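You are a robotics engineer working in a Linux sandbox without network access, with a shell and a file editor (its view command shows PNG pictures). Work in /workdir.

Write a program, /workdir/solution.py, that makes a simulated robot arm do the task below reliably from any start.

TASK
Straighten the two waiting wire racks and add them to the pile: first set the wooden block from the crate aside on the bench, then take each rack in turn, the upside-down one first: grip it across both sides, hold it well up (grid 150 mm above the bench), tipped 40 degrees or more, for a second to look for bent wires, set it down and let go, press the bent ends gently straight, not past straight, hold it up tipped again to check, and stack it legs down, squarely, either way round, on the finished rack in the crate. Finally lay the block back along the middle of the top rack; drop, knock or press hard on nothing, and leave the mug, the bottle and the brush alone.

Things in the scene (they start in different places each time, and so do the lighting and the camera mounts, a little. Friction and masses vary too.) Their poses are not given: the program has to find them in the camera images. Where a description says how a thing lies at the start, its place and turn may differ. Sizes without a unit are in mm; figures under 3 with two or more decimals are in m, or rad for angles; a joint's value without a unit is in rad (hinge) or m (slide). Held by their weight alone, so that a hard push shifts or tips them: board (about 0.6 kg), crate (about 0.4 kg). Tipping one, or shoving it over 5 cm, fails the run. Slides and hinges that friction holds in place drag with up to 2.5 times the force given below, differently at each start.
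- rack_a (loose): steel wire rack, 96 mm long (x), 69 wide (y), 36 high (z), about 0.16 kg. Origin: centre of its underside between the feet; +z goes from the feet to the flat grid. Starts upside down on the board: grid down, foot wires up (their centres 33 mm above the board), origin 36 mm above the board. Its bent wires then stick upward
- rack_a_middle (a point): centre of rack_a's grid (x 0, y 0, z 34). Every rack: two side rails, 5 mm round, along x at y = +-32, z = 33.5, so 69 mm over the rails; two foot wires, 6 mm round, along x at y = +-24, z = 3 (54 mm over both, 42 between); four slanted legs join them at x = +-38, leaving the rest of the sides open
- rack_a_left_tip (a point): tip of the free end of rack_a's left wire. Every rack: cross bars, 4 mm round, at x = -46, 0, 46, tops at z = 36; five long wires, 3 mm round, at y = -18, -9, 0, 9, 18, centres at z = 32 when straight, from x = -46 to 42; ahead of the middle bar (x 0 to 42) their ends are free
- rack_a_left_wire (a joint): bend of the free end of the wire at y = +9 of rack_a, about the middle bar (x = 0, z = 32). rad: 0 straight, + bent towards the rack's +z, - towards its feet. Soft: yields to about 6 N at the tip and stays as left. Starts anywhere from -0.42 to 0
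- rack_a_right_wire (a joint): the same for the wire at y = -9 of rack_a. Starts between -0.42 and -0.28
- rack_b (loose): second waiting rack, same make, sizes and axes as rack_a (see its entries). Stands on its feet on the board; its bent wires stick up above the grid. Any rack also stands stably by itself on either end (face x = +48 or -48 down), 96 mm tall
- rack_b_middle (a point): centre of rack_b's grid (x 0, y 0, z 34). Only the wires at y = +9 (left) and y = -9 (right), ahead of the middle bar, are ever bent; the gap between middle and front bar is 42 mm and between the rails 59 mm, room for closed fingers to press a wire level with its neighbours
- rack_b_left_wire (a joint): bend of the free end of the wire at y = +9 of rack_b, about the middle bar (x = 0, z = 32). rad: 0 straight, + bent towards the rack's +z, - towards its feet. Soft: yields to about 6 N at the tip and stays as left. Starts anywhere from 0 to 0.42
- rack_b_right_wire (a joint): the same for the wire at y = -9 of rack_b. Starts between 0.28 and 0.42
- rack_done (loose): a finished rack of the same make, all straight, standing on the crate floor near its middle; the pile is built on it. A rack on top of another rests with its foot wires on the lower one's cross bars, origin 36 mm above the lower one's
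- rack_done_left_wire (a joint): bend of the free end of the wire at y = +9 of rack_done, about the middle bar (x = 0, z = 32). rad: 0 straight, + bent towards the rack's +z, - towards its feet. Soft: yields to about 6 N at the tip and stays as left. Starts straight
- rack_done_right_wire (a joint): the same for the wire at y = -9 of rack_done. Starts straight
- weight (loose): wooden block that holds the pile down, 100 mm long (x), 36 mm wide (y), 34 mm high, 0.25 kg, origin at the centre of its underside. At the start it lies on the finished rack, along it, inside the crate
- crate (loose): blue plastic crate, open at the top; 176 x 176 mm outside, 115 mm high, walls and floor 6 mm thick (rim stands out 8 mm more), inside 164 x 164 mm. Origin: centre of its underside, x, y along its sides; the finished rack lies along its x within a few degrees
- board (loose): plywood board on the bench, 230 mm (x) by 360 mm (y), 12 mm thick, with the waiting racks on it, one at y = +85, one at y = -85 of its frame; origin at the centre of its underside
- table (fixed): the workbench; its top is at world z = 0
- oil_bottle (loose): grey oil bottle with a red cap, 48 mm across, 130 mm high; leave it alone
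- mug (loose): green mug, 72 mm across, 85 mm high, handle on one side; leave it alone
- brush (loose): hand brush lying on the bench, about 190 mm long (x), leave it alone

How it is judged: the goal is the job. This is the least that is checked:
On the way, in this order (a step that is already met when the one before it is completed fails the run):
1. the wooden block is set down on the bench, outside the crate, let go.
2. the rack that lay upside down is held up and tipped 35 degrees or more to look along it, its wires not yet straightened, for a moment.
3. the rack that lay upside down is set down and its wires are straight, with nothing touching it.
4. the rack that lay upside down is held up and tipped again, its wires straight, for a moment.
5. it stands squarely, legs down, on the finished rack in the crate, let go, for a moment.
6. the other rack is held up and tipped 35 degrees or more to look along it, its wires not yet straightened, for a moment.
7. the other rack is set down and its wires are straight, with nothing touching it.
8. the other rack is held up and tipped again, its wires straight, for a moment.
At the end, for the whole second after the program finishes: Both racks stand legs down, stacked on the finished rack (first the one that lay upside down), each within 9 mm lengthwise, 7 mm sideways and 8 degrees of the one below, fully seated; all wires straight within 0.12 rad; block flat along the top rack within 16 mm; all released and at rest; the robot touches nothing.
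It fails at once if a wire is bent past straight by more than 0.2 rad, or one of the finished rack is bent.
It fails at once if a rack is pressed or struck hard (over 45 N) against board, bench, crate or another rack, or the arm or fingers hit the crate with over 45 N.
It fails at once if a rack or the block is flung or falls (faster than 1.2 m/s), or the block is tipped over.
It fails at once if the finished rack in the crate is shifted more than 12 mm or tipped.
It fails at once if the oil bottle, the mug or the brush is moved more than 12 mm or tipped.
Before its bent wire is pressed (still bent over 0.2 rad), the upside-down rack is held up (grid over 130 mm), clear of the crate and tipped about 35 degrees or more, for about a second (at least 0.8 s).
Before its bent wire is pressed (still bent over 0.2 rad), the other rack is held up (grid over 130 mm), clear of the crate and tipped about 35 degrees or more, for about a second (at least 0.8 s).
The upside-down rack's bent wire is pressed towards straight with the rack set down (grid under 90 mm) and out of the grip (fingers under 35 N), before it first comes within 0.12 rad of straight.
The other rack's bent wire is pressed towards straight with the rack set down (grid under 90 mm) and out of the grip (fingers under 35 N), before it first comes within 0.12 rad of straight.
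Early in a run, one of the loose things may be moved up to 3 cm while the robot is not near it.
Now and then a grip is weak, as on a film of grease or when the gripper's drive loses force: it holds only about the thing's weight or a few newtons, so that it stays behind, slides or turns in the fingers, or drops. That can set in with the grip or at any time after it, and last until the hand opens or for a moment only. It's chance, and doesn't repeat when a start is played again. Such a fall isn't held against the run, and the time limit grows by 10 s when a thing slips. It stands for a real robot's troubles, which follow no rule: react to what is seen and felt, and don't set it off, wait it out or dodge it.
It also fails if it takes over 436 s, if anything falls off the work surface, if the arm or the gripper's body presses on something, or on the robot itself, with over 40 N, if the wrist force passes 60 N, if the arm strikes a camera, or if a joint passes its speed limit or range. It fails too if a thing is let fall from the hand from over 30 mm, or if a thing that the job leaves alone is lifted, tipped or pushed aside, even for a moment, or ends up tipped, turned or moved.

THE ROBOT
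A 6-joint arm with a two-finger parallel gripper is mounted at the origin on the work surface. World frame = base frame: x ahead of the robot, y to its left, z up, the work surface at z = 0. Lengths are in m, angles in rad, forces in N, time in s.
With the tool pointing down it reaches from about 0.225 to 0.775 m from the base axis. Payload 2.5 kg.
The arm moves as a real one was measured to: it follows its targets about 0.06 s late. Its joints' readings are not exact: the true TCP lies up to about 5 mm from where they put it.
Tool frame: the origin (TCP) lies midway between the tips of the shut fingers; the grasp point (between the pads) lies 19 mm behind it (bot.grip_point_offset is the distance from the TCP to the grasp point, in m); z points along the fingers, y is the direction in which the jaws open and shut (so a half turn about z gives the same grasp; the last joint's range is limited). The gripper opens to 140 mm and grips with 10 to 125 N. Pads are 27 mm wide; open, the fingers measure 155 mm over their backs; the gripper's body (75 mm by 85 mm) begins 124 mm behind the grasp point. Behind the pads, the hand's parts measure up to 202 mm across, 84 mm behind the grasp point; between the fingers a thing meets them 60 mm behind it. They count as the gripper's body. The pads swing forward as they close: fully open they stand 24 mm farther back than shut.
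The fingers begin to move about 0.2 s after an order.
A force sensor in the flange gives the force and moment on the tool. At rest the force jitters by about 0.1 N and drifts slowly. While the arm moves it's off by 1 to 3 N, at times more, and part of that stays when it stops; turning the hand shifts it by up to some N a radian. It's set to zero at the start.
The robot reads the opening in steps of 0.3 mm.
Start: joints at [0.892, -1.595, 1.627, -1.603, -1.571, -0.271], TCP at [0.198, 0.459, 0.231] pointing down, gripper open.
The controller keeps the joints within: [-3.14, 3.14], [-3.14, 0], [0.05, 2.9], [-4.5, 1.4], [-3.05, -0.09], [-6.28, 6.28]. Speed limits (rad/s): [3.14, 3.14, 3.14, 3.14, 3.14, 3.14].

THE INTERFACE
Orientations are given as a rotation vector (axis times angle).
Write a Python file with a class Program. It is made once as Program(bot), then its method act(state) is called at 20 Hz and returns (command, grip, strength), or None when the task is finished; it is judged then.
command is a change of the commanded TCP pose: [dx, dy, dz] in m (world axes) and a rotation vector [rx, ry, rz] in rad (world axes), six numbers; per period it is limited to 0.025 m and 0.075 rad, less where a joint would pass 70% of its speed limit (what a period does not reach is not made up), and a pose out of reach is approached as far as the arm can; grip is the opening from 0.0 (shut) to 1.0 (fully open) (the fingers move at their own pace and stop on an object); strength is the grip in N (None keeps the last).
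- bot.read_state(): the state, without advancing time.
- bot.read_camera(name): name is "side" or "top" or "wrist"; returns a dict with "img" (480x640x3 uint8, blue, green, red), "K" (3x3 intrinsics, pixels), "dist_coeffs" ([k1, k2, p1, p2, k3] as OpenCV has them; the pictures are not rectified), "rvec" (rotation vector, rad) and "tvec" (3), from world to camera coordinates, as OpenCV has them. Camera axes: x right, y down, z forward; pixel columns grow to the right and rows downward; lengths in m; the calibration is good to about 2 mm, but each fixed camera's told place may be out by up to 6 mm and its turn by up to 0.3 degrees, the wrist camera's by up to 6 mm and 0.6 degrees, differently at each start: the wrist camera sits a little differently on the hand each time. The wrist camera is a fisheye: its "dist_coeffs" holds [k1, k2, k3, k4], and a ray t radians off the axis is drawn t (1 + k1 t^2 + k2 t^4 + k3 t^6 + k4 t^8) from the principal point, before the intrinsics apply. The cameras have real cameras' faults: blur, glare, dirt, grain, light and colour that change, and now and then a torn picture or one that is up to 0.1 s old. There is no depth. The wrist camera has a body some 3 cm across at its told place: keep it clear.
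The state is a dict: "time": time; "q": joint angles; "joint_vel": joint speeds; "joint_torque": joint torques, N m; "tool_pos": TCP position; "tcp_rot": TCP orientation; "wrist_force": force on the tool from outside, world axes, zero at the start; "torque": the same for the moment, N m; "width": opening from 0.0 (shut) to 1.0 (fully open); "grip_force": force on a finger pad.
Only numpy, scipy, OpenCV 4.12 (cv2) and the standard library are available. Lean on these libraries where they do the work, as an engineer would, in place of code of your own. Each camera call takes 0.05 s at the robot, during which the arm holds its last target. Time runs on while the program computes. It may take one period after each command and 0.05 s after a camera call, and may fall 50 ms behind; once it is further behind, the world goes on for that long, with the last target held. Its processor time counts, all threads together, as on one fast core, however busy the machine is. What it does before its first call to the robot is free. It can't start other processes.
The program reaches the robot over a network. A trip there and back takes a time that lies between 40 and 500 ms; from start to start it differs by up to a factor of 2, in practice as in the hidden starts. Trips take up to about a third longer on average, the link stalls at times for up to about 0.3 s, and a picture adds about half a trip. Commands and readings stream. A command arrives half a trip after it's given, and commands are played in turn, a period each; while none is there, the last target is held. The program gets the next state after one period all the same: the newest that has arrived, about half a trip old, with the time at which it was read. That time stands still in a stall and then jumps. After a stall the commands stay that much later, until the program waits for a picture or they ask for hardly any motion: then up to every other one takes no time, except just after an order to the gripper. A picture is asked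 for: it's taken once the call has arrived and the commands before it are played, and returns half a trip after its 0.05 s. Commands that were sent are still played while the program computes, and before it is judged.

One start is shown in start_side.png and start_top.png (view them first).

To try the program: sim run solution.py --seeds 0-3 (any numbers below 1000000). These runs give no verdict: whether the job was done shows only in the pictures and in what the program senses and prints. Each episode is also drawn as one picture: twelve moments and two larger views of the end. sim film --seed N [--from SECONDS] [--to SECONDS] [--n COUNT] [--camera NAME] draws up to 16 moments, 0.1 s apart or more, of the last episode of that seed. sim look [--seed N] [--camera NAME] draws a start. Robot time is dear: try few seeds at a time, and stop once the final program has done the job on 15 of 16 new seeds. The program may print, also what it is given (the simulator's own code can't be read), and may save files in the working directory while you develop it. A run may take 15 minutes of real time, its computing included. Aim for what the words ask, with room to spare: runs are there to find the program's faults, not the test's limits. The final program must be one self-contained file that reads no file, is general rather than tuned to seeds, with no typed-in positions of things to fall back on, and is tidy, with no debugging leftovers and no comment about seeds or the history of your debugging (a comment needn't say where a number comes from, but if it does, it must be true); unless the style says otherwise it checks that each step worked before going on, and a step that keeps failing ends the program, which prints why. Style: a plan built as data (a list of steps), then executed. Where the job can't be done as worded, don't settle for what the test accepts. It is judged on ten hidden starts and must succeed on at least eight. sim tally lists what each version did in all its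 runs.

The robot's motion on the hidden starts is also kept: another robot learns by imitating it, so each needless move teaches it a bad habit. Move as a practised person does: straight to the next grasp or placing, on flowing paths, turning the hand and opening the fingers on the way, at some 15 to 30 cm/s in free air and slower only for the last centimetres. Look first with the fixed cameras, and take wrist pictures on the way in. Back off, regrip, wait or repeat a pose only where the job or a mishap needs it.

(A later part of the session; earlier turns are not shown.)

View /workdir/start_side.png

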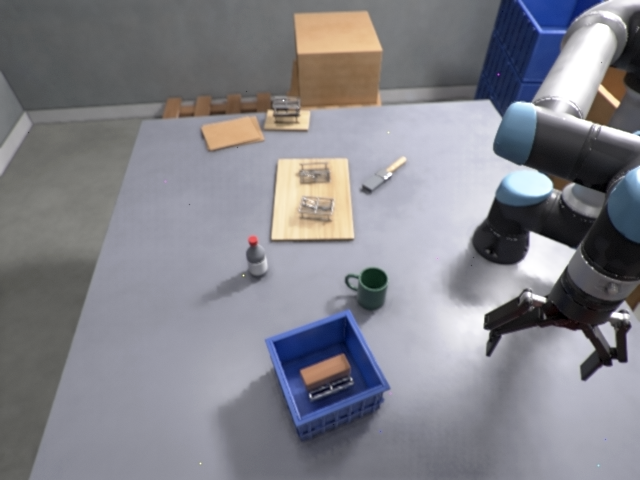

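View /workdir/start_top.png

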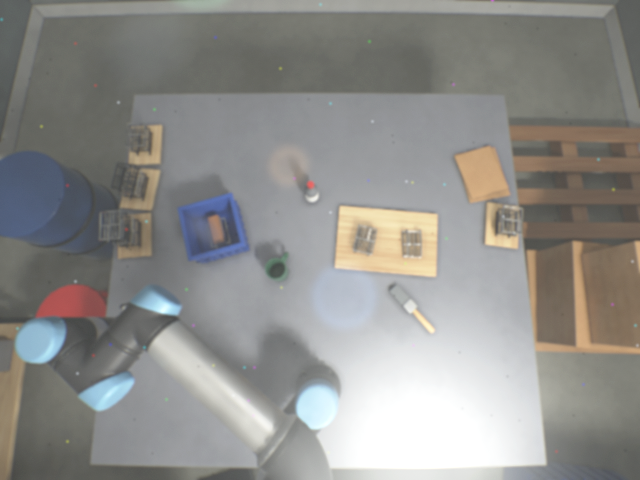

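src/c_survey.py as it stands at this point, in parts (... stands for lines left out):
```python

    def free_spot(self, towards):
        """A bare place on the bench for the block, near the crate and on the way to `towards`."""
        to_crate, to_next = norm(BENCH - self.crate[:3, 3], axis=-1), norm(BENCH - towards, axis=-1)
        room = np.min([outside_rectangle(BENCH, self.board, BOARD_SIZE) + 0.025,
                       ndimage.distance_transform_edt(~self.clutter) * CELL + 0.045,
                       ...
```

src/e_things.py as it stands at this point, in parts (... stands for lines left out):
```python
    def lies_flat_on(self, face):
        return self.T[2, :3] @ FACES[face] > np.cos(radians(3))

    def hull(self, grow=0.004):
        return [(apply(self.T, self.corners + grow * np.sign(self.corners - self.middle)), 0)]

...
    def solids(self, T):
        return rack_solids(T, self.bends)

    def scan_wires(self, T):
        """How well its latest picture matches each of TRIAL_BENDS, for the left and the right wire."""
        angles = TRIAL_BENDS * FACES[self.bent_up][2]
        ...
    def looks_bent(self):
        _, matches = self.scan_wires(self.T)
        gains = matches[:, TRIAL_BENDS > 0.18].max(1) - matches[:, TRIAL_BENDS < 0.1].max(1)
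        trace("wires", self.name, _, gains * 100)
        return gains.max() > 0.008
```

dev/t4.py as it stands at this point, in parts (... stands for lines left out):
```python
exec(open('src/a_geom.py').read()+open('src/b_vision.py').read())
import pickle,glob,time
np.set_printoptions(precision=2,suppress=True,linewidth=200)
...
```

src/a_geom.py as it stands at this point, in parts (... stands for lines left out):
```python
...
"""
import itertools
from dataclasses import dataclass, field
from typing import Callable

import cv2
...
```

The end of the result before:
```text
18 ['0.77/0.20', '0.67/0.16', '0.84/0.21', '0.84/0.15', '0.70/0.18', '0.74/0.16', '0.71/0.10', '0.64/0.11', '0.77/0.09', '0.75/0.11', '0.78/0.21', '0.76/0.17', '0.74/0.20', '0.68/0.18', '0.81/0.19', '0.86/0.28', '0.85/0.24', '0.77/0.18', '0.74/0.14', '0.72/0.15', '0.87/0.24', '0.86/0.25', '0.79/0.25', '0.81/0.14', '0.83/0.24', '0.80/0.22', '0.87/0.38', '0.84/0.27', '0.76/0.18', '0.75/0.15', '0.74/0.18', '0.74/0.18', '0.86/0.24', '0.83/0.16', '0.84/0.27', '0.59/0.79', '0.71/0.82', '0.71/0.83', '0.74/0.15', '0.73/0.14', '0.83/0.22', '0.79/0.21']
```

```bash
cd /workdir; python3 - <<'E'
import sys;sys.path.insert(0,'dev')
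from sub import sub
s=open('src/f_cell.py').read()
a=s.index('    def first_look');b=s.index('    def inspect(')
s=s[:a]+'''    def first_look(self, rack):
        """Measure a waiting rack and find its bent end. If the upright rack stands where the
        fixed cameras saw the upside-down one, they mixed the two up."""
        self.travel(self.view_from_side(rack), rack.span + FINGER_ROOM)
        picture = yield from self.photo()
        other = self.racks[UPRIGHT]
        if not self.measure(picture, rack) and rack is not other:
            flip = about(RACK_MIDDLE, turn("x", np.pi))
            believed = rack.T, other.T
            rack.T, other.T = other.T @ flip, rack.T @ flip
            if not self.measure(picture, other):
                rack.T, other.T = believed
            other.state = "rough"
        if rack.state != "seen":
            yield from self.look(rack)
        rack.home = rack.centre() * (1, 1, 0)
        rack.read_front()

'''+s[b:]
open('src/f_cell.py','w').write(s)
sub('src/f_cell.py',
("        if rack.patch is None:\n","        if rack.home is None:\n"),
("Rack(name, T, BOARD_TOP, apply(T, RACK_MIDDLE) * (1, 1, 0), bent_up=face)","Rack(name, T, BOARD_TOP, bent_up=face)"),
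("free_spot(self.racks[UPSIDE_DOWN].home)","free_spot(self.racks[UPSIDE_DOWN].centre())"),
('''        on_pile = isinstance(thing, Rack) and thing not in self.pile and self.layout.in_crate(thing.centre())
        below = [solid for rack in self.pile for solid in rack.solids(rack.T)] if on_pile else []
''','''        below = self.look_alikes(thing, thing.centre())
'''),
("        if match < thing.good_match:\n            return False","        if match < thing.good_match or not stands_out(patch, match, below):\n            return False"),
('''    def support(self, point):''','''    def look_alikes(self, thing, point):
        """The pile's wires, if they could be taken for `thing` at this point."""
        if isinstance(thing, Rack) and thing not in self.pile and self.layout.in_crate(point):
            return [solid for rack in self.pile for solid in rack.solids(rack.T)]
        return []

    def support(self, point):'''),
('''def best_fit(*results):''','''def stands_out(patch, match, background):
    """Whether a match is clearly better than that of the known background alone."""
    return not background or match > patch.match(background) + 0.1


def best_fit(*results):'''),
('''                result = refine(picture, thing, T, thing.solids, FREE, hidden)
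                centre = apply(result[0], thing.middle)
                if all(norm(centre - rack.centre()) > 0.015 for rack in self.pile):
                    best = best_fit(best, result)
''','''                below = self.look_alikes(thing, apply(T, thing.middle))
                T, match, patch = refine(picture, thing, T, lambda T: below + thing.solids(T), FREE, hidden)
                if stands_out(patch, match, below):
                    best = best_fit(best, (T, match, patch))
'''),
("thing.middle, 0.052)[:2]","thing.middle, 0.052)[:4 if self.layout.in_crate(place) else 2]"),
('''                thing.front_known = thing.untouched = False
''','''                thing.doubt_condition()
'''),
('''        trace("seat", thing.name''','''        print(f"the {thing.name} lies {errors[0] / MM:.1f} mm lengthwise, {errors[1] / MM:.1f} mm sideways "
              f"and {np.degrees(errors[3]):.1f} degrees off the rack below")
        trace("seat", thing.name'''),
('''                self.level_error += arm''','''                print(f"the wire yielded to {yielding:.0f} N and came level "
                      f"{(arm.state['tool_pos'][2] - level) / MM:+.1f} mm from the expected height")
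                self.level_error += arm'''),
('''    def search_around(self, picture, thing, point):
''','''    def search_around(self, picture, thing, point):
        """Try every way a thing can lie at places ever farther from `point`: (pose, match)."""
'''),
("best = (thing.T, 0.0, None)","best = (thing.T, 0.0)"),("best_fit(best, (T, match, patch))","best_fit(best, (T, match))"),
("            T, match, patch = self.search_around(picture, thing, last)\n            trace(\"hunt\", thing, picture, patch,","            T, match = self.search_around(picture, thing, last)\n            trace(\"hunt\", thing, picture, None,"),
("print(f\"{cell.arm.state['time']:5.1f} s  {step.title}: {reason}\")","print(f\"{cell.arm.state['time']:5.1f} s  mishap in '{step.title}': {reason}\")"),
)
sub('src/c_survey.py',("norm(BENCH - towards, axis=-1)","norm(BENCH - towards * (1, 1, 0), axis=-1)"))
sub('src/e_things.py',('''    def hull(self''','''    def doubt_condition(self):
        """Forget what a fall may have changed, besides the pose."""

    def hull(self'''),
('''    def scan_wires(self''','''    def doubt_condition(self):
        self.front_known = self.untouched = False

    def scan_wires(self'''),
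("        trace(\"wires\", self.name, _, gains * 100)\n","        trace(\"wires\", self.name, _, gains * 100)\n"))
sub('src/b_vision.py',('''        self.hidden = []
''','''        self.hand, self.hidden = None, []
'''),
('''`T` is the camera's pose in the world."""''','''`T` is the camera's pose in the world. A wrist
    picture also has the pose of the `hand`, and the solids of the hand that it leaves `hidden`."""'''),
('''        if not hasattr(self, "spectra"):
            self.padded = cv2.getOptimalDFTSize(self.size)
            channels = np.zeros((self.basis.shape[1], self.size, self.size), np.float32)
            channels[:, self.valid] = self.basis.T
            self.spectra = [self.spectrum(channel) for channel in channels]
''',''),
('''    def spectrum(self, image):
        return cv2.dft(np.pad(image, (0, self.padded - self.size)))
''','''    def spectrum(self, image):
        return cv2.dft(np.pad(image, (0, cv2.getOptimalDFTSize(self.size) - self.size)))

    @cached_property
    def spectra(self):
        channels = np.zeros((self.basis.shape[1], self.size, self.size), np.float32)
        channels[:, self.valid] = self.basis.T
        return [self.spectrum(channel) for channel in channels]
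'''),
('''whatever the light and the background.
''','''whatever the light and the background. Only pixels
    within `margin` of the solids `near` count, and none behind `hidden`; `soft` blurs for searching.
'''),
('''    tips = apply(hand, [(0, side * (opening + PAD_THICKNESS) / 2, -pad_setback(opening) - 0.01) for side in (-1, 1)])
    links = [(points, 0) for points, _ in linkage_solids(shift(z=-0.008) @ hand, opening)]
''','''    middle = np.array([0, 0, -pad_setback(opening) - 0.01])
    tips = apply(hand, [middle + (0, side * (opening + PAD_THICKNESS) / 2, 0) for side in (-1, 1)])
    links = linkage_solids(hand @ shift(z=0.008), opening)
'''),
('''start, inv(hand)[:3, :3] @ (tips.mean(0) - hand[:3, 3]),
                           (6, 6''','''start, middle, (6, 6'''))
sub('src/a_geom.py',("from typing import","from functools import cached_property\nfrom typing import"))
sub('src/f_cell.py',('''"""Finish the queued motion and take a wrist picture; `hand` is the hand's pose in it."""''','''"""Finish the queued motion and take a wrist picture."""'''))
E
echo "cat src/*.py | grep -v '^ *trace(' > solution.py" >> dev/build.sh; sh dev/build.sh; awk 'length>120{print FILENAME": "FNR": "length}' solution.py; wc solution.py; sed -n '/^# ---.* the arm/,$p' solution.py | head -c 29000
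```

```bash
cd /workdir; sed -n '/^# ---.* the arm/,$p' solution.py | tail -c +29001
```

```text
solution.py: 751: 121
solution.py: 962: 121
solution.py: 1216: 124
 1477  8142 68707 solution.py
# ---------------------------------------------------------------- the arm

FAST, NEAR, SLOW = 0.28, 0.16, 0.07
TURN_SPEED, JOINT_SPEED = 1.2, 1.7
FINGER_DELAY, FINGER_SPEED = 0.24, 0.26
GRIP_FORCE = 10.0  # light, so that a held thing slides in the fingers before it is pressed hard


def interpolate(times, poses, at):
    result = np.tile(np.eye(4), (len(at), 1, 1))
    poses = np.array(poses)
    result[:, :3, :3] = Slerp(times, Rotation.from_matrix(poses[:, :3, :3]))(at).as_matrix()
    for axis in range(3):
        result[:, axis, 3] = np.interp(at, times, poses[:, axis, 3])
    return result


def posture(T):
    """The arm's shape for a hand pose: its joint angles (up to signs and offsets), and how far
    out and up from the shoulder the forearm ends."""
    wrist = apply(T, (0, 0, -0.343))
    base = np.arctan2(wrist[1], wrist[0]) - np.arcsin(0.133 / max(np.hypot(*wrist[:2]), 0.134))
    out, across = np.array([np.cos(base), np.sin(base), 0]), np.array([-np.sin(base), np.cos(base), 0])
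    link = np.cross(T[:3, 2], across)
    link /= norm(link) + 1e-9
    forearm = wrist - 0.1 * link
    far, high = forearm @ out, forearm[2] - 0.163
    elbow = np.arccos(np.clip((far ** 2 + high ** 2 - 0.425 ** 2 - 0.392 ** 2) / (2 * 0.425 * 0.392), -1, 1))
    shoulder = np.arctan2(high, far) + np.arctan2(0.392 * np.sin(elbow), 0.425 + 0.392 * np.cos(elbow))
    angles = (base, shoulder, elbow, np.arctan2(link[2], link @ out) - shoulder + elbow,
              np.arccos(np.clip(T[:3, 2] @ across, -1, 1)), np.arctan2(link @ T[:3, 1], link @ T[:3, 0]))
    return np.array(angles), far, high


def strain(T):
    """0 for a hand pose the arm takes easily; over 1 when it is stretched, folded up, low at the
    wrist or near the wrist's singularity."""
    angles, far, high = posture(T)
    excess = np.array([(np.hypot(far, high) - 0.70) / 0.06, (0.32 - far) / 0.08,
                       (0.04 - high) / 0.05, (0.5 - np.sin(angles[4])) / 0.15])
    return np.sum(np.maximum(excess, 0) ** 2)


def duration(start, end, speed):
    """Time for a straight move within the limits on speed, turning and joint speed."""
    time = max(norm(end[:3, 3] - start[:3, 3]) / speed, angle_between(start, end) / TURN_SPEED)
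    if time < 0.2:
        return time + 1e-4
    angles = [posture(T)[0] for T in interpolate([0, 1], [start, end], np.linspace(0, 1, 7))]
    return max(time, 6 * np.abs(wrap(np.diff(angles, axis=0))).max() / JOINT_SPEED)


class Arm:
    """Turns waypoints into commands. Methods that take time are generators: they yield a command
    each period and are sent the next state. `span` is the width of the thing held, if any;
    the grip on it is `shaky` once it has given way."""

    def __init__(self, state):
        self.state = state
        self.T = self.measured()
        self.opening, self.finger_time = self.width(), 0.0
        self.legs, self.forces = [], []
        self.hold(None)

    def measured(self):
        return pose(self.state["tool_pos"], self.state["tcp_rot"])

    def width(self):
        return self.state["width"] * MAX_OPENING

    def end(self):
        return self.legs[-1][0] if self.legs else self.T

    def open_to(self, opening):
        if opening != self.opening:
            self.finger_time = FINGER_DELAY + abs(opening - (self.span or self.opening)) / FINGER_SPEED
            self.opening = opening

    def step(self, T):
        twist = Rotation.from_matrix(T[:3, :3] @ self.T[:3, :3].T).as_rotvec()
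        command = np.r_[T[:3, 3] - self.T[:3, 3], twist]
        self.T, self.finger_time = T, self.finger_time - PERIOD
        self.state = yield command, min(self.opening / MAX_OPENING, 1.0), GRIP_FORCE
        self.forces = self.forces[-19:] + [self.state["wrist_force"][2]]
        if self.span is not None:
            self.watch_grip()

    def is_empty(self):
        return self.width() < self.span - 0.006

    def hold(self, span):
        self.span, self.firmest, self.shaky, self.doubts = span, 0.0, False, 0

    def watch_grip(self):
        """The pad force of a sound grip is steady; it dips when the thing slides or the drive weakens."""
        self.doubts = self.doubts + 1 if self.is_empty() else 0
        if self.doubts >= 2:
            raise Mishap("it has slipped out of the fingers")
        self.firmest = max(self.firmest, self.state["grip_force"])
        if self.state["grip_force"] < self.firmest - 0.75 and not self.shaky:
            self.shaky = True
            raise Mishap("the grip has given way")

    def wait_for_fingers(self):
        while self.finger_time > 0:
            yield from self.step(self.T)

    def wait(self, seconds, until=lambda: False):
        for _ in range(round(seconds / PERIOD)):
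            yield from self.step(self.T)
            if until():
                return True
        return False

    def queue(self, T, speed=FAST, opening=None):
        """Add a waypoint; the fingers are ordered to `opening` on setting out for it."""
        self.legs.append((T, speed, opening))

    def run(self, slow_limit=20.0):
        """Pass through the queued waypoints in one flowing move. Stops early, returning True, if
        the hand is pushed up on the way down: by 20 N, or by `slow_limit` on slow stretches."""
        legs, self.legs = self.legs, []
        if not legs:
            return False
        poses, times = [self.T] + [leg[0] for leg in legs], [0.0]
        for start, (end, speed, _) in zip(poses, legs):
            times.append(times[-1] + duration(start, end, speed))
        window = np.hanning(11)[1:-1]
        clock = np.arange(-3, times[-1] / PERIOD + 5) * PERIOD
        path = ndimage.convolve1d(interpolate(times, poses, np.clip(clock, 0, times[-1])),
                                  window / window.sum(), axis=0, mode="nearest")
        path[:, :3, :3] = Rotation.from_matrix(path[:, :3, :3]).as_matrix()
        orders = [(time, leg[2]) for time, leg in zip(times, legs) if leg[2] is not None]
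        for time, T in zip(clock, path):
            while orders and orders[0][0] <= time:
                self.open_to(orders.pop(0)[1])
            descending = T[2, 3] < self.T[2, 3]
            yield from self.step(T)
            speed = legs[np.clip(np.searchsorted(times, time) - 1, 0, len(legs) - 1)][1]
            if descending and self.forces[-1] - np.median(self.forces[-12:]) > (slow_limit if speed <= SLOW else 20.0):
                return True
        return False

    def creep(self, depth, done, speed=0.004, lead=0.0014):
        """Feel down until done(); False if `depth` is used up first. The target never gets more
        than `lead` ahead of the last reading, which bounds the force however late that is."""
        lowest = self.T[2, 3] - depth
        for _ in range(round((3 * depth / speed + 1) / PERIOD)):
            if done():
                return True
            reading, z = self.state["tool_pos"][2], self.T[2, 3]
            if z <= lowest + 1e-6:
                return (yield from self.wait(0.3, done))
            yield from self.step(shift(z=min(max(z - speed * PERIOD, reading - lead, lowest) - z, 0)) @ self.T)
        return True

    def force_level(self):
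        return np.median(self.forces[-7:])

    def resync(self):
        """At rest in free air, take up any motion the controller left out."""
        measured = self.measured()
        still = np.abs(self.state["joint_vel"]).max() < 0.01
        if still and (norm(measured[:3, 3] - self.T[:3, 3]) > 0.002 or angle_between(measured, self.T) > 0.01):
            self.T = measured


# ---------------------------------------------------------------- the things, how they lie and are gripped

# A rack's stable attitudes, each given by the direction in the rack that then points up.
FACES = {"feet": (0, 0, 1), "grid": (0, 0, -1), "front": (-1, 0, 0), "back": (1, 0, 0),
         "left": (0, -0.967, 0.254), "right": (0, 0.967, 0.254)}
SIDES, UNSIDED = ("left", "right"), ("feet", "grid", "front", "back")
MAX_LEAN, CRATE_LEAN = radians(66), radians(38)
LEFT, RIGHT = 0, 1
TRIAL_BENDS = np.arange(-0.04, 0.45, 0.04)


def regrips(face, goal):
    """How many times a rack must be picked up to get it from `face` on to its feet or its grid."""
    if face in SIDES:
        return 1 + regrips("feet", goal)
    return 0 if face == goal else 1 if face in ("front", "back") else 2


def face_of(T):
    return max(FACES, key=lambda face: T[2, :3] @ FACES[face])


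def lean(hand, face):
    """How far from vertical a hand (pose in the thing's frame) is when the thing lies on `face`."""
    return np.arccos(np.clip(-hand[:3, 2] @ FACES[face], -1, 1))


def levelled(T, face, middle):
    """T turned the short way, about `middle`, to lie squarely on `face`."""
    rotation, _ = Rotation.align_vectors([(0, 0, 1)], [T[:3, :3] @ FACES[face]])
    return about(apply(T, middle), pose(rotvec=rotation.as_rotvec())) @ T


@dataclass
class Grip:
    hand: np.ndarray
    span: float


def grips_at(point, attitude, span, depth):
    """Both ways round of a grip whose pads reach `depth` past `point`."""
    return [Grip(pose(point) @ attitude @ turn("x", np.pi) @ shift(z=depth + pad_setback(span)) @ turn("z", spin), span)
            for spin in (0, np.pi)]


def rack_grips():
    grips = []
    for angle in (0, 30, -30):
        grips += grips_at((0, 0, RAIL_Z), turn("y", radians(angle)), RAIL_SPAN, 0.014)
    for angle in (90, -90):
        grips += grips_at((np.copysign(0.048, angle), 0, 0.030), turn("y", radians(angle)), RAIL_SPAN, 0.032)
    for angle in (180, 135, -135):
        grips += grips_at((0, 0, FOOT_Z), turn("y", radians(angle)), FOOT_SPAN, 0.014)
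    return grips


def end_grips():
    """Grips across a rack's ends, only for righting one that has fallen on its side."""
    return [grip for side in (-1, 1) for grip in grips_at(
        (0, 0.008 * side, 0.034), turn("x", -side * radians(32)) @ turn("z", np.pi / 2), 0.096, 0.012)]


@dataclass(eq=False)
class Thing:
    """`T` is where it is believed to lie, on a surface at the height `floor`; `home` is where it is
    set down outside the crate. `state` says how well T is known: "rough" (within a few cm),
    "placed" (within a few mm), "seen" (measured, in `patch`, since it was last touched) or "lost"."""
    name: str
    T: np.ndarray
    floor: float
    home: np.ndarray = None
    state: str = "rough"
    patch: Patch = None

    def centre(self):
        return apply(self.T, self.middle)

    def extent(self, T):
        """Heights of its lowest and highest points at the pose T."""
        heights = apply(T, self.corners)[:, 2]
        return heights.min(), heights.max()

    def resting(self, T, face, floor):
        T = levelled(T, face, self.middle)
        return shift(z=floor - self.extent(T)[0]) @ T

    def lies_flat_on(self, face):
        return self.T[2, :3] @ FACES[face] > np.cos(radians(3))

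    def doubt_condition(self):
        """Forget what a fall may have changed, besides the pose."""

    def hull(self, grow=0.004):
        return [(apply(self.T, self.corners + grow * np.sign(self.corners - self.middle)), 0)]


class Block(Thing):
    middle, corners, span = BLOCK_SIZE * (0, 0, 0.5), BLOCK_CORNERS, BLOCK_SIZE[1]
    faces, good_match, slip_gain = ("feet",), 0.45, 0.25
    seat_tolerance = (0.010, 0.010, 0.008, radians(10), radians(5))
    grips = grips_at((0, 0, BLOCK_SIZE[2]), np.eye(4), span, 0.024)

    def solids(self, T):
        return block_solids(T)


@dataclass(eq=False)
class Rack(Thing):
    """`bent_up` is the face on which its bent wires stick up; `bends` are their angles. While it is
    `untouched` (neither pressed nor fallen) its right wire is known to be well bent."""
    bent_up: str = "feet"
    bends: np.ndarray = field(default_factory=lambda: np.zeros(2))
    to_press: tuple = (RIGHT, LEFT)
    front_known: bool = False
    untouched: bool = True

    middle = RACK_MIDDLE
    corners = np.vstack([box((-0.048, 0.048), (-0.0345, 0.0345), [0.036]), box((-0.048, 0.048), (-0.0257, 0.0257), [0])])
    faces, good_match, slip_gain = tuple(FACES), 0.42, 0.04
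    seat_tolerance = (0.0065, 0.005, 0.008, radians(5), radians(5))
    grips = rack_grips() + end_grips()

    @property
    def span(self):
        """Its width where it is gripped from above."""
        return FOOT_SPAN if face_of(self.T) == "grid" else RAIL_SPAN

    def solids(self, T):
        return rack_solids(T, self.bends)

    def doubt_condition(self):
        self.front_known = self.untouched = False

    def scan_wires(self, T):
        """How well its latest picture matches each of TRIAL_BENDS, for the left and the right wire."""
        angles = TRIAL_BENDS * FACES[self.bent_up][2]
        bends, matches = np.zeros(2), np.zeros((2, len(angles)))
        for wire in (RIGHT, LEFT):
            for i, angle in enumerate(angles):
                bends[wire] = angle
                possible = not (self.untouched and wire == RIGHT and abs(angle) < 0.26)
                matches[wire, i] = self.patch.match(rack_solids(T, bends)) if possible else 0.0
            bends[wire] = angles[matches[wire].argmax()]
        return bends, matches

    def read_front(self):
        """From its latest picture, tell which end has the free wires and which of them are bent."""
        readings = [(T, *self.scan_wires(T)) for T in (self.T, self.T @ turn("z", np.pi))]
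        self.T, self.bends, matches = max(readings, key=lambda reading: reading[2].max())
        left = matches[LEFT]
        left_straight = left[TRIAL_BENDS > 0.06].max() < left.max() - 0.006
        self.to_press = (RIGHT,) if left_straight else (RIGHT, LEFT)
        self.front_known = True

    def looks_bent(self):
        _, matches = self.scan_wires(self.T)
        gains = matches[:, TRIAL_BENDS > 0.18].max(1) - matches[:, TRIAL_BENDS < 0.1].max(1)
        return gains.max() > 0.008


# ---------------------------------------------------------------- the work cell

SHOW_HEIGHT, SHOW_TILT = 0.165, radians(48)
FINGER_ROOM, CLEARANCE = 0.020, 0.020
# How freely a fit may move a pose (see fit_pose).
RESTING, FREE = (9, 9, 0, 0, 0, 9), (9, 9, 9, 9, 9, 9)
HELD_FIRMLY, HELD_LOOSELY = (9, 9, 0, 0, 0, 0.5), (9, 4, 5, 3, 9, 0.5)


def effort(start, end):
    """Cost of bringing the hand to `end`; it is best with the camera on the upper side."""
    return angle_between(start, end) + strain(end) + 0.6 * max(-end[2, 0], 0)


def pointing_down(position, yaw):
    return pose(position) @ turn("z", yaw) @ turn("x", np.pi)


def refine(picture, thing, T, solids, spread, hidden=(), axes=np.eye(4)):
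    """Fit a thing's pose, starting from T: (pose, match, patch)."""
    patch = Patch(picture, apply(T, thing.middle), 0.075, near=solids(T), hidden=hidden)
    return (*fit_pose([patch], solids, T, thing.middle, spread, axes), patch)


def stands_out(patch, match, background):
    """Whether a match is clearly better than that of the known background alone."""
    return not background or match > patch.match(background) + 0.1


def best_fit(*results):
    return max(results, key=lambda result: result[1])


class Cell:
    """The robot, what it believes about the bench, and the steps of the job."""

    def __init__(self, bot, state):
        self.bot, self.arm = bot, Arm(state)
        self.layout = self.block = self.mount = self.correction = None
        self.racks, self.pile = {}, []
        self.held = self.in_hand = self.picked_at = None
        self.stacking = False
        self.level_error = self.lean_error = 0.0

    # ------------------------------------------------------------ looking

    def photo(self):
        """Finish the queued motion and take a wrist picture."""
        arm = self.arm
        if (yield from arm.run()):
            raise Mishap("the hand ran into something")
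        yield from arm.wait(0.1)
        yield from arm.wait_for_fingers()
        picture = Picture(self.bot.read_camera("wrist"), fisheye=True)
        arm.state = self.bot.read_state()
        arm.resync()
        picture.hand = picture.T @ inv(self.mount)
        picture.T = picture.T @ self.correction
        picture.hidden = linkage_solids(picture.hand, arm.width()) + pad_solids(picture.hand, arm.width(), 0.002)
        return picture

    def others(self, thing):
        """The things outside the pile, but for `thing`."""
        return [other for other in (self.block, *self.racks.values())
                if other is not thing and other not in self.pile and other.state != "lost"]

    def hiding(self, thing):
        return [solid for other in self.others(thing) for solid in other.hull()]

    def look_alikes(self, thing, point):
        """The pile's wires, if they could be taken for `thing` at this point."""
        if isinstance(thing, Rack) and thing not in self.pile and self.layout.in_crate(point):
            return [solid for rack in self.pile for solid in rack.solids(rack.T)]
        return []

    def support(self, point):
        """Height of what a thing would rest on at a point."""
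        if self.layout.in_crate(point):
            return CRATE_FLOOR + RACK_HEIGHT * len(self.pile)
        return self.layout.floor(point)

    def height_error(self, hand):
        """How much higher than it is a surface seems to the hand at this attitude. The joints'
        readings are not exact; both parts of the error are learned by touch along the way."""
        return self.level_error - self.lean_error * hand[2, 0]

    def measure(self, picture, thing):
        """Find a resting thing near where it is believed to be; True if it is there.
        The racks of the pile are measured together, by the top one."""
        hidden = self.hiding(thing)
        group = [(inv(thing.T) @ member.T, member) for member in (self.pile if thing in self.pile else [thing])]
        below = self.look_alikes(thing, thing.centre())

        def solids(T):
            return below + [solid for offset, member in group for solid in member.solids(T @ offset)]

        believed = shift(z=thing.floor + self.height_error(picture.hand) - thing.extent(thing.T)[0]) @ thing.T
        centre = apply(believed, thing.middle)
        limit = 12 if thing in self.pile else 90 if thing.state == "rough" else 24
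        poses = [about(centre, turn("z", yaw)) @ believed for yaw in radians(np.arange(-limit, limit + 1, 6))]
        wide = Patch(picture, centre, 0.115, 1.5 * MM, hidden=hidden, soft=MM)
        starts = [search(wide, thing.solids, poses, thing.middle, 0.052)[0][1]]
        if thing.state != "rough" and norm(apply(starts[0], thing.middle) - centre) > 0.003:
            starts.append(believed)
        T, match, patch = best_fit(*(refine(picture, thing, start, solids, RESTING, hidden) for start in starts))
        if match < thing.good_match or not stands_out(patch, match, below):
            return False
        for offset, member in group:
            member.T = T @ offset
        if thing in self.pile:
            self.layout.crate = shift(z=-self.pile[0].T[2, 3]) @ self.pile[0].T
        thing.state, thing.patch = "seen", patch
        return True

    def view_from_side(self, thing):
        """A hand pose short of the thing, on the side the hand comes from, that shows it whole."""
        start, centre = self.arm.end(), thing.centre()
        yaw = heading(thing.T) if face_of(thing.T) in SIDES else heading(thing.T, 1) - np.pi / 2
        frame = pose(centre) @ turn("z", heading(start) + wrap(yaw - heading(start), np.pi))
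        side = np.copysign(0.11 if isinstance(thing, Rack) else 0.03, apply(inv(frame), start[:3, 3])[1])
        offset = (-0.035, side + self.mount[1, 3], thing.extent(thing.T)[1] + 0.055 - centre[2])
        view = pointing_down(apply(frame, offset), heading(frame))
        return shift(z=self.headroom(view, self.obstacles())) @ view

    def look(self, thing, view=None, opening=None):
        """Go to a view of a resting thing and measure it; hunt for it if it is not there."""
        for _ in range(2):
            if thing.state == "lost":
                yield from self.hunt(thing)
                view = None
            self.travel(self.view_from_side(thing) if view is None else view, opening, thing)
            for _ in range(2):
                if self.measure((yield from self.photo()), thing):
                    return
            print(f"the {thing.name} is not where it was expected")
            thing.state = "lost"
        raise Mishap(f"the {thing.name} cannot be made out")

    def hunt(self, thing):
        """Search the surroundings for a thing that may lie any way up."""
        last, yaw = thing.centre() * (1, 1, 0), heading(self.arm.end())
        for turned in (0, -np.copysign(np.pi / 2, yaw)):
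            view = pointing_down(last + (0, 0, 0.15), yaw + turned) @ shift(x=-0.07)
            self.travel(shift(z=self.headroom(view, self.obstacles())) @ view, MAX_OPENING)
            picture = yield from self.photo()
            T, match = self.search_around(picture, thing, last)
            if match > thing.good_match:
                square = levelled(T, face_of(T), thing.middle)
                thing.T = square if angle_between(square, T) < radians(4) else T
                lowest, floor = thing.extent(thing.T)[0] - self.level_error, self.support(thing.centre())
                thing.floor = floor if abs(lowest - floor) < 0.009 else lowest
                thing.state = "placed"
                thing.doubt_condition()
                return
        raise Mishap(f"the {thing.name} cannot be found")

    def search_around(self, picture, thing, point):
        """Try every way a thing can lie at places ever farther from `point`: (pose, match)."""
        hidden = self.hiding(thing)
        attitudes = [(face, turn("z", yaw) @ levelled(turn("x", 0.01), face, (0, 0, 0)))
                     for face in thing.faces if face not in ("back", "right")
                     for yaw in radians(np.arange(0, 180 if face in ("feet", "grid") else 360, 9))]
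        best = (thing.T, 0.0)
        for offset in sorted(box(*[np.arange(-2, 3) * 0.07] * 2, [0]), key=norm)[:21]:
            place = point + offset
            floor = self.support(place)
            wide = Patch(picture, place + (0, 0, floor + 0.025), 0.115, 1.5 * MM, hidden=hidden, soft=MM)
            poses = [thing.resting(pose(place) @ A @ pose(-thing.middle), face, floor) for face, A in attitudes]
            for _, T in search(wide, thing.solids, poses, thing.middle, 0.052)[:4 if self.layout.in_crate(place) else 2]:
                below = self.look_alikes(thing, apply(T, thing.middle))
                T, match, patch = refine(picture, thing, T, lambda T: below + thing.solids(T), FREE, hidden)
                if stands_out(patch, match, below):
                    best = best_fit(best, (T, match))
            if best[1] > 0.68:
                break
        return best

    def see_load(self, picture):
        """Check how the held thing sits in the fingers; True if it has slid or turned there."""
        thing, hand = self.held, picture.hand
        expected = hand @ self.in_hand
        firm = refine(picture, thing, expected, thing.solids, HELD_FIRMLY, axes=hand)
        result = (*fit_pose([firm[2]], thing.solids, firm[0], thing.middle, HELD_LOOSELY, hand), firm[2])
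        if result[1] < 0.55 or self.arm.shaky:
            grasp = apply(hand, (0, 0, -0.02))
            wide = Patch(picture, apply(expected, thing.middle), 0.10, 1.5 * MM, soft=MM)
            poses = [about(grasp, pose(rotvec=hand[:3, 1] * pitch) @ pose(rotvec=hand[:3, 0] * roll)) @ expected
                     for pitch in radians(np.arange(-96, 97, 8)) for roll in radians([0, -12, 12])]
            for _, start in search(wide, thing.solids, poses, thing.middle, 0.035, hand[:3, 2])[:3]:
                other = refine(picture, thing, start, thing.solids, HELD_LOOSELY, axes=hand)
                if other[1] > result[1] + 0.05:
                    result = other
        T, match, thing.patch = result if result[1] > firm[1] + (0.015 if self.arm.shaky else thing.slip_gain) else firm
        slide = (apply(T, thing.middle) - apply(expected, thing.middle)) @ hand[:3, :3]
        slipped = match > 0.3 and (norm(slide / (3.5, 3.5, 4.5)) > MM or angle_between(T, expected) > radians(4))
        if slipped:
            print(f"the {thing.name} has slipped in the fingers")
        if slipped or (match > 0.45 and abs(slide[0]) > 0.002):
            self.in_hand = inv(hand) @ T
        self.arm.shaky |= slipped or match <= 0.3
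        thing.T = T if match > 0.3 else expected
        return slipped

    # ------------------------------------------------------------ moving

    def obstacles(self, target=None, dip=0.0):
        """Everything to pass over; the hand may dip closer to the thing `target`."""
        things = [Obstacle(pose(thing.centre()), thing.extent(thing.T)[1] - (dip if thing is target else 0.005), 0.055)
                  for thing in self.others(self.held)]
        return self.layout.obstacles() + things

    def headroom(self, T, obstacles):
        """How much the hand at T must rise to pass over everything with room to spare."""
        half = max(self.arm.opening, self.arm.span or 0) / 2 + PAD_THICKNESS
        parts = [(box((-PAD_WIDTH / 2, PAD_WIDTH / 2), (-half, 0, half), [0]), 0.0),
                 (box([0], (-half, half), [-0.08]), 0.03),
                 (box([0], [0], (-0.16, -0.24, -0.32)), 0.05),
                 (self.mount[None, :3, 3], 0.02)]
        if self.held:
            parts.append((apply(self.in_hand, self.held.corners), 0.0))
        points = apply(T, np.vstack([points for points, _ in parts]))
        radii = np.concatenate([np.full(len(points), radius) for points, radius in parts])
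        under = np.full(len(points), BOARD_TOP)
        for obstacle in obstacles:
            over = obstacle.distance(points) < radii + CLEARANCE
            under[over] = np.maximum(under[over], obstacle.height)
        return max(np.max(under + CLEARANCE + radii - points[:, 2]), 0.0)

    def travel(self, goal, opening=None, target=None):
        """Queue the lowest arch to `goal` that clears everything. The open fingers may stay on
        either side of the thing `target` if the hand only swings in their plane."""
        start = self.arm.end()
        if norm((goal - start)[:2, 3]) < 0.003 and angle_between(start, goal) < 0.03:
            self.arm.queue(goal, 0.2, opening)
            return
        sideways = abs((goal - start)[:3, 3] @ start[:3, 1])
        astride = start[:3, 1] @ goal[:3, 1] > 0.995 and sideways < 0.004 and self.arm.opening > FOOT_SPAN
        obstacles = self.obstacles(target, 0.07 if astride else CLEARANCE - 0.004)
        shares = np.linspace(0, 1, 21)
        path = [shift(z=self.headroom(T, obstacles)) @ T for T in interpolate([0, 1], [start, goal], shares)]
        heights = np.array([T[2, 3] for T in path])
        self.arm.queue(path[0])
        i = 0
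        while i < len(path) - 1:
            slopes = (heights[i + 1:] - heights[i]) / (shares[i + 1:] - shares[i])
            i += 1 + np.flatnonzero(slopes > slopes.max() - 1e-6)[-1]
            self.arm.queue(path[i], FAST, opening)
        self.arm.queue(goal, 0.2)

    # ------------------------------------------------------------ gripping and setting down

    def choose_grip(self, thing, T, goal, start):
        """The grip on a thing at T that best takes it towards lying on `goal`: (cost, grip)."""
        face = face_of(T)
        in_crate = self.layout.in_crate(apply(T, thing.middle))
        obstacles = [] if in_crate else self.obstacles(thing, 1.0)

        def cost(grip):
            hand = T @ grip.hand
            faces = [f for f in thing.faces if lean(grip.hand, f) < MAX_LEAN]
            after = min(regrips(f, goal) * 10 + lean(grip.hand, f) for f in faces)
            cramped = 50 * self.headroom(shift(z=0.03) @ hand, obstacles)
            return after + lean(grip.hand, face) + effort(start, hand) + cramped

        grips = [grip for grip in thing.grips if lean(grip.hand, face) < (radians(46) if in_crate else MAX_LEAN)
                 and (grip.span > RAIL_SPAN) == (face in SIDES)]
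        return min(((cost(grip), grip) for grip in grips), key=lambda item: item[0])

    def look_from_grip(self, thing, goal):
        _, grip = self.choose_grip(thing, thing.T, goal, self.arm.end())
        yield from self.look(thing, thing.T @ grip.hand @ shift(z=-0.045), grip.span + FINGER_ROOM)

    def pick(self, thing, goal="feet"):
        """Find a thing and grip it across its sides, in a way that helps to get it on to `goal`."""
        for _ in range(3):
            if thing.state == "placed" and not self.layout.in_crate(thing.centre()):
                yield from self.look_from_grip(thing, goal)
            elif thing.state != "seen":
                yield from self.look(thing, opening=thing.span + FINGER_ROOM)
            on_its_side = face_of(thing.T) in SIDES
            yield from self.take(thing, goal)
```

```text
 if not on_its_side:
                return
            yield from self.set_down(self.pose_on_board(thing, "feet", goal))
        raise Mishap(f"the {thing.name} keeps falling on its side")

    def take(self, thing, goal):
        arm = self.arm
        _, grip = self.choose_grip(thing, thing.T, goal, arm.end())
        target = thing.T @ grip.hand
        opening = grip.span + FINGER_ROOM
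        above = target @ shift(z=-0.036)
        if norm((arm.end() - above)[:3, 3]) > 0.025 or angle_between(arm.end(), above) > 0.2:
            self.travel(above, opening, thing)
        elif arm.opening < opening - 0.004:
            arm.open_to(opening)
            yield from arm.wait_for_fingers()
        arm.queue(target @ shift(z=-0.012), NEAR, opening)
        arm.queue(target, SLOW)
        thing.state = "placed"
        if (yield from arm.run(10.0)):
            raise Mishap(f"the fingers ran into the {thing.name}")
        arm.open_to(0.0)
        if not (yield from arm.wait(1.3, lambda: arm.state["grip_force"] > 0.8 * GRIP_FORCE
                                    and abs(arm.width() - grip.span) < 0.004)):
            arm.open_to(opening)
            yield from arm.wait_for_fingers()
            raise Mishap(f"the fingers got no firm grip across the {thing.name}")
        self.held, self.in_hand, self.picked_at, self.stacking = thing, inv(grip.hand), thing.T, False
        arm.hold(grip.span)
        arm.finger_time = 0.0
        arm.queue(shift(z=0.012) @ arm.T, NEAR)

    def set_down(self, T):
        """Lower the held thing to the pose T until it is felt to touch, and let go."""
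        arm, thing = self.arm, self.held
        floor = self.support(apply(T, thing.middle))
        T = shift(z=floor + self.height_error(T @ inv(self.in_hand)) - thing.extent(T)[0]) @ T
        target = T @ inv(self.in_hand)
        doubt = 0.012 if arm.shaky else 0.002 + 0.004 * abs(target[2, 0])
        self.travel(shift(z=0.024) @ target)
        arm.queue(shift(z=doubt + 0.008) @ target, SLOW)
        arm.queue(shift(z=doubt) @ target, 0.03)
        stopped = yield from arm.run(7.0)
        if stopped and arm.state["tool_pos"][2] > target[2, 3] + 0.025:
            raise Mishap(f"the {thing.name} ran into something")
        sound, free = not (arm.shaky or stopped), arm.force_level()
        arm.shaky = True  # the pad force is bound to waver on touching
        touched = stopped or (yield from arm.creep(doubt + 0.010, lambda: arm.forces[-1] > free + 3.5))
        early = arm.state["tool_pos"][2] - target[2, 3]
        if sound and touched and abs(target[2, 0]) > 0.6:
            self.lean_error = np.clip(self.lean_error - 0.65 * early / target[2, 0], -0.004, 0.004)
        thing.T, thing.state, thing.floor = T, "placed", floor
        arm.open_to(arm.span + FINGER_ROOM)
        self.held = arm.span = None
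        yield from arm.wait_for_fingers()
        arm.queue(shift(z=0.02) @ arm.T, NEAR)
        if not touched:
            raise Mishap(f"the {thing.name} was not felt to touch down")

    def pose_on_board(self, rack, face, goal):
        """Where to set the held rack on `face`: at its home, turned to suit the next grip."""
        now = self.arm.end()
        T = rack.resting(now @ self.in_hand, face, BOARD_TOP)
        T = pose((rack.home - apply(T, rack.middle)) * (1, 1, 0)) @ T
        obstacles = self.obstacles()

        def cost(T):
            hand = T @ inv(self.in_hand)
            cramped = 50 * self.headroom(shift(z=0.03) @ hand, obstacles)
            return angle_between(now, hand) + strain(hand) + cramped + self.choose_grip(rack, T, goal, hand)[0]

        return min((about(rack.home, turn("z", yaw)) @ T for yaw in radians(np.arange(-90, 91, 15))), key=cost)

    def pose_on_bench(self, block):
        T = block.resting(self.arm.end() @ self.in_hand, "feet", 0.0)
        return pose((block.home - apply(T, block.middle)) * (1, 1, 0)) @ T

    def can_rest(self, face, limit=MAX_LEAN):
        """Whether the held thing can be set on `face` without the fingers touching down first."""
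        hand = inv(self.in_hand)
        tips = box((-PAD_WIDTH / 2, PAD_WIDTH / 2), [0], [-pad_setback(self.arm.span)])
        T = self.held.resting(turn("x", 0.01), face, 0.0)
        return lean(hand, face) < limit and apply(T @ hand, tips)[:, 2].min() > 0.003

    def hold_for(self, rack, goal, limit=MAX_LEAN):
        """Get the rack into a grip from which it can be set on `goal`, by way of its end if need be."""
        for _ in range(4):
            if self.held is not rack:
                yield from self.pick(rack, goal)
            if self.can_rest(goal, limit):
                return
            face = min(UNSIDED, key=lambda f: (not self.can_rest(f), regrips(f, goal), lean(inv(self.in_hand), f)))
            yield from self.set_down(self.pose_on_board(rack, face, goal))
        raise Mishap(f"the {rack.name} cannot be turned on to its {goal}")

    def show(self, rack):
        """Hold the rack well up and tipped for a second, and look at it there."""
        arm = self.arm
        now = arm.end()
        face = min(("feet", "grid"), key=lambda face: lean(inv(self.in_hand), face))
        flat = levelled(now @ self.in_hand, face, rack.middle)
        options = []
        for tilt, yaw in itertools.product((SHOW_TILT, -SHOW_TILT), radians(np.arange(-90, 91, 15))):
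            T = turn("z", yaw) @ flat @ turn("y", tilt)
            options.append(pose(rack.home + (0, 0, SHOW_HEIGHT) - apply(T, (0, 0, RAIL_Z))) @ T @ inv(self.in_hand))
        hand = min(options, key=lambda hand: effort(now, hand) + 0.5 * (1 + hand[2, 2]))
        self.travel(shift(z=self.headroom(hand, self.obstacles())) @ hand)
        picture = yield from self.photo()
        since = arm.state["time"]
        if self.see_load(picture):
            raise Mishap("the grip is not firm")
        yield from arm.wait(1.0, lambda: arm.state["time"] > since + 0.85)

    def press(self, rack):
        """Press the bent ends level with the middle wire, one at a time, with the shut fingers.
        The level is found by feel on the first."""
        arm = self.arm
        T = rack.resting(rack.T, rack.bent_up, rack.floor + self.level_error)
        yaw = heading(arm.end()) + wrap(heading(T) - heading(arm.end()), np.pi)
        level = apply(T, (0, 0, WIRE_Z))[2] + WIRE_RADIUS
        clear = max(rack.extent(T)[1] + 0.012 - level, 0.026)

        def at(x, wire, height):
            return pointing_down(np.r_[apply(T, (x, 0.58 * WIRE_Y[wire], 0))[:2], level + height], yaw)

        start = at(0.026, rack.to_press[0], clear)
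        arm.queue(start, max(norm((start - arm.end())[:3, 3]), 0.01) / 0.55, 0.0)
        free, felt = arm.force_level(), False
        rack.state = "placed"
        for wire in rack.to_press:
            arm.queue(at(0.026, wire, 0.021), SLOW)
            arm.queue(at(0.0275, wire, 0.007), 0.03)
            arm.queue(at(0.028, wire, -0.0003 if felt else 0.0016 if self.level_error else 0.003), 0.014)
            if (yield from arm.run(24.0)):
                raise Mishap("the fingers met more than a wire")
            yield from arm.wait(0.1)
            if not felt:
                yielding = np.max(arm.forces[-4:]) - free
                if yielding < 2.5 and rack.untouched:
                    rack.front_known = False
                    raise Mishap("no bent wire was felt")
                felt = yield from arm.creep(0.007, lambda: arm.forces[-1] - free > min(yielding + 4.0, 21.0), 0.003, 0.0022)
                if not felt:
                    raise Mishap("the middle wire was not felt")
                print(f"the wire yielded to {yielding:.0f} N and came level "
                      f"{(arm.state['tool_pos'][2] - level) / MM:+.1f} mm from the expected height")
                self.level_error += arm.state["tool_pos"][2] - level
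                level = arm.state["tool_pos"][2]
            arm.queue(at(0.028, wire, 0.021), 0.1)
        arm.queue(at(0.028, rack.to_press[-1], clear), NEAR, rack.span + FINGER_ROOM)
        rack.bends, rack.untouched = np.zeros(2), False

    def over_pile(self, thing):
        """Carry the held thing to the crate's edge and, from there, measure it and the pile.
        Returns where it is to go."""
        top, start = self.pile[-1], self.arm.end()
        self.stacking = True

        def seat(spin):
            return thing.resting(top.T @ turn("z", spin), "feet", self.support(top.centre()))

        def hand_at(spin):
            return seat(spin) @ inv(self.in_hand)

        spin = min((0, np.pi), key=lambda spin: angle_between(start, hand_at(spin)) + 3 * strain(hand_at(spin)))
        hand = hand_at(spin)
        side = np.copysign(0.075, (start - hand)[:3, 3] @ hand[:3, 1]) * hand[:3, 1]
        back = -(0.03 + 0.08 * abs(hand[2, 0])) * np.r_[hand[:2, 0], 0]
        view = pose(side + back) @ hand
        self.travel(shift(z=max(self.headroom(view, self.obstacles()), 0.03)) @ view)
        for _ in range(2):
            picture = yield from self.photo()
            if self.see_load(picture) and not self.can_rest("feet", CRATE_LEAN):
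                self.stacking = False
                raise Mishap(f"the {thing.name} cannot be stacked from this grip")
            if self.measure(picture, top):
                return seat(spin)
        raise Mishap("the pile cannot be seen")

    def is_seated(self, thing):
        """Look at a thing in the crate: does it sit squarely on the pile?"""
        arm = self.arm
        hand = arm.end()
        height = max(CRATE_HEIGHT, thing.extent(thing.T)[1]) + 0.035
        view = pointing_down(np.r_[thing.centre()[:2], height], heading(hand)) @ shift(x=-0.02)
        if thing.state != "seen":
            yield from self.look(thing, view)
        offset = inv(self.pile[-1].T) @ thing.T
        errors = np.abs([*offset[:2, 3], offset[2, 3] - RACK_HEIGHT, wrap(heading(offset), np.pi),
                         np.arccos(np.clip(offset[2, 2], -1, 1))])
        print(f"the {thing.name} lies {errors[0] / MM:.1f} mm lengthwise, {errors[1] / MM:.1f} mm sideways "
              f"and {np.degrees(errors[3]):.1f} degrees off the rack below")
        return np.all(errors < thing.seat_tolerance)

    def put_on_pile(self, thing):
        if self.held is None and self.layout.in_crate(thing.centre()) and (yield from self.is_seated(thing)):
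            return
        yield from self.hold_for(thing, "feet", CRATE_LEAN)
        yield from self.set_down((yield from self.over_pile(thing)))
        if not (yield from self.is_seated(thing)):
            raise Mishap(f"the {thing.name} does not sit squarely on the pile")

    def recover(self):
        """After a mishap, leave the hand empty and clear of things; only a thing that is most of
        the way to the pile stays in it."""
        arm, thing = self.arm, self.held
        arm.legs = []
        if thing is not None and not arm.is_empty():
            arm.shaky = True
            here = arm.T[:2, 3]
            if self.stacking and norm(here - self.layout.crate[:2, 3]) < norm(here - thing.home[:2]):
                return
            try:
                yield from self.put_back(thing)
                return
            except Mishap as reason:
                if self.held is None or not arm.is_empty():
                    raise
                print(f"while putting the {thing.name} back: {reason}")
        if thing is not None:
            fell_at = arm.measured() @ self.in_hand
            stayed = norm((fell_at - self.picked_at)[:3, 3]) < 0.07
            thing.T, thing.state = (self.picked_at, "placed") if stayed else (fell_at, "lost")
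            self.held = arm.span = None
            arm.legs = []
        if thing is None or arm.T[2, 3] < 0.08:
            arm.queue(shift(z=0.03) @ arm.T, NEAR)

    def put_back(self, thing):
        """Set a badly held thing down again, looking at it once more just before."""
        back_in_crate = self.layout.in_crate(self.picked_at[:3, 3]) and self.layout.in_crate(self.arm.T[:3, 3])

        def resting_pose():
            if back_in_crate and self.can_rest(face_of(self.picked_at), CRATE_LEAN):
                return self.picked_at
            if thing is self.block:
                return self.pose_on_bench(thing)
            up = (self.arm.end() @ self.in_hand)[2, :3]
            face = max(UNSIDED, key=lambda f: (self.can_rest(f), up @ FACES[f]))
            return self.pose_on_board(thing, face, face if face in ("feet", "grid") else "feet")

        yield from self.arm.wait(0.3)
        for _ in range(3):
            self.travel(shift(z=0.026) @ resting_pose() @ inv(self.in_hand))
            if not self.see_load((yield from self.photo())):
                break
        yield from self.set_down(resting_pose())

    # ------------------------------------------------------------ the steps

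    def survey(self):
        arm = self.arm
        yield from arm.wait(PERIOD)
        fixed = [Picture(self.bot.read_camera(name)) for name in ("top", "side")]
        wrist = Picture(self.bot.read_camera("wrist"), fisheye=True)
        self.mount = inv(arm.T) @ wrist.T
        self.correction, match = calibrate(wrist, arm.T, arm.width())
        if match < 0.45 or np.abs(self.correction[:3, 3]).max() > 0.010:
            raise Mishap("the fingertips cannot be made out")
        self.layout = layout = Layout(fixed)
        for name, T, face in ((UPSIDE_DOWN, layout.upside_down, "grid"), (UPRIGHT, layout.upright, "feet")):
            self.racks[name] = Rack(name, T, BOARD_TOP, bent_up=face)
        self.pile = [Rack("finished rack", layout.crate @ shift(z=CRATE_FLOOR), CRATE_FLOOR)]
        floor = CRATE_FLOOR + RACK_HEIGHT
        self.block = Block("block", layout.crate @ shift(z=floor), floor)

    def set_block_aside(self):
        block, base = self.block, self.pile[0]
        if base.state == "rough":
            self.travel(self.view_from_side(block), BLOCK_SIZE[1] + 2 * FINGER_ROOM)
            picture = yield from self.photo()
            if not self.measure(picture, block):
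                raise Mishap("the block cannot be seen in the crate")
            base.T = shift(z=-RACK_HEIGHT) @ block.T
            if not self.measure(picture, base):
                raise Mishap("the finished rack cannot be seen")
            block.home = self.layout.free_spot(self.racks[UPSIDE_DOWN].centre())
        elif block.state == "placed" and norm(block.centre() - block.home) < 0.03:
            return
        yield from self.pick(block)
        yield from self.set_down(self.pose_on_bench(block))

    def first_look(self, rack):
        """Measure a waiting rack and find its bent end. If the upright rack stands where the
        fixed cameras saw the upside-down one, they mixed the two up."""
        self.travel(self.view_from_side(rack), rack.span + FINGER_ROOM)
        picture = yield from self.photo()
        other = self.racks[UPRIGHT]
        if not self.measure(picture, rack) and rack is not other:
            flip = about(RACK_MIDDLE, turn("x", np.pi))
            believed = rack.T, other.T
            rack.T, other.T = other.T @ flip, rack.T @ flip
            if not self.measure(picture, other):
                rack.T, other.T = believed
            other.state = "rough"
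        if rack.state != "seen":
            yield from self.look(rack)
        rack.home = rack.centre() * (1, 1, 0)
        rack.read_front()

    def inspect(self, name):
        rack = self.racks[name]
        if rack.home is None:
            yield from self.first_look(rack)
        yield from self.pick(rack, rack.bent_up)
        yield from self.show(rack)

    def straighten(self, name):
        rack = self.racks[name]
        if self.held is None and rack.state == "lost":
            yield from self.look(rack)
        if self.held is rack or not rack.lies_flat_on(rack.bent_up) or self.layout.in_crate(rack.centre()):
            yield from self.hold_for(rack, rack.bent_up)
            yield from self.set_down(self.pose_on_board(rack, rack.bent_up, "feet"))
        if rack.front_known and rack.state != "seen":
            yield from self.look_from_grip(rack, rack.bent_up)
        if not rack.front_known:
            if rack.state != "seen":
                yield from self.look(rack)
            rack.read_front()
        if not rack.lies_flat_on(rack.bent_up):
            raise Mishap(f"the {rack.name} does not lie with its bent wires up")
        yield from self.press(rack)
        yield from self.look_from_grip(rack, "feet")
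        if rack.looks_bent():
            rack.to_press = (RIGHT, LEFT)
            raise Mishap("a wire is still bent")

    def check(self, name):
        rack = self.racks[name]
        yield from self.pick(rack)
        yield from self.show(rack)
        if rack.looks_bent():
            rack.to_press = (RIGHT, LEFT)
            raise Mishap("a wire is still bent", back=1)

    def stack(self, name):
        yield from self.put_on_pile(self.racks[name])
        self.pile.append(self.racks[name])

    def lay_block_back(self):
        if self.block.state == "placed":
            self.block.state = "rough"
        yield from self.put_on_pile(self.block)


# ---------------------------------------------------------------- the plan

UPSIDE_DOWN, UPRIGHT = "upside-down rack", "upright rack"
MAX_FAILURES = 5


@dataclass
class Step:
    title: str
    action: Callable
    args: tuple = ()


def make_plan():
    plan = [Step("survey the bench", Cell.survey), Step("set the block aside", Cell.set_block_aside)]
    for rack in (UPSIDE_DOWN, UPRIGHT):
        plan += [Step(f"inspect the {rack}", Cell.inspect, (rack,)),
                 Step(f"straighten the {rack}", Cell.straighten, (rack,)),
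                 Step(f"check the {rack}", Cell.check, (rack,)),
                 Step(f"stack the {rack}", Cell.stack, (rack,))]
    return plan + [Step("lay the block back", Cell.lay_block_back)]


def execute(plan, cell):
    """Carry out the steps in turn, repeating one that fails; give up on one that keeps failing."""
    failures = [0] * len(plan)
    index, mishap = 0, False
    while index < len(plan):
        step = plan[index]
        try:
            if mishap:
                yield from cell.recover()
            yield from step.action(cell, *step.args)
        except Mishap as reason:
            print(f"{cell.arm.state['time']:5.1f} s  mishap in '{step.title}': {reason}")
            failures[index] += 1
            if failures[index] == MAX_FAILURES:
                print(f"giving up: could not {step.title} in {MAX_FAILURES} tries")
                return
            index, mishap = index - reason.back, True
        else:
            print(f"{cell.arm.state['time']:5.1f} s  done: {step.title}")
            index, mishap = index + 1, False


class Program:
    def __init__(self, bot):
        self.bot, self.job = bot, None

    def act(self, state):
        try:
            if self.job is None:
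                self.job = execute(make_plan(), Cell(self.bot, state))
                return next(self.job)
            return self.job.send(state)
        except StopIteration:
            return None
```

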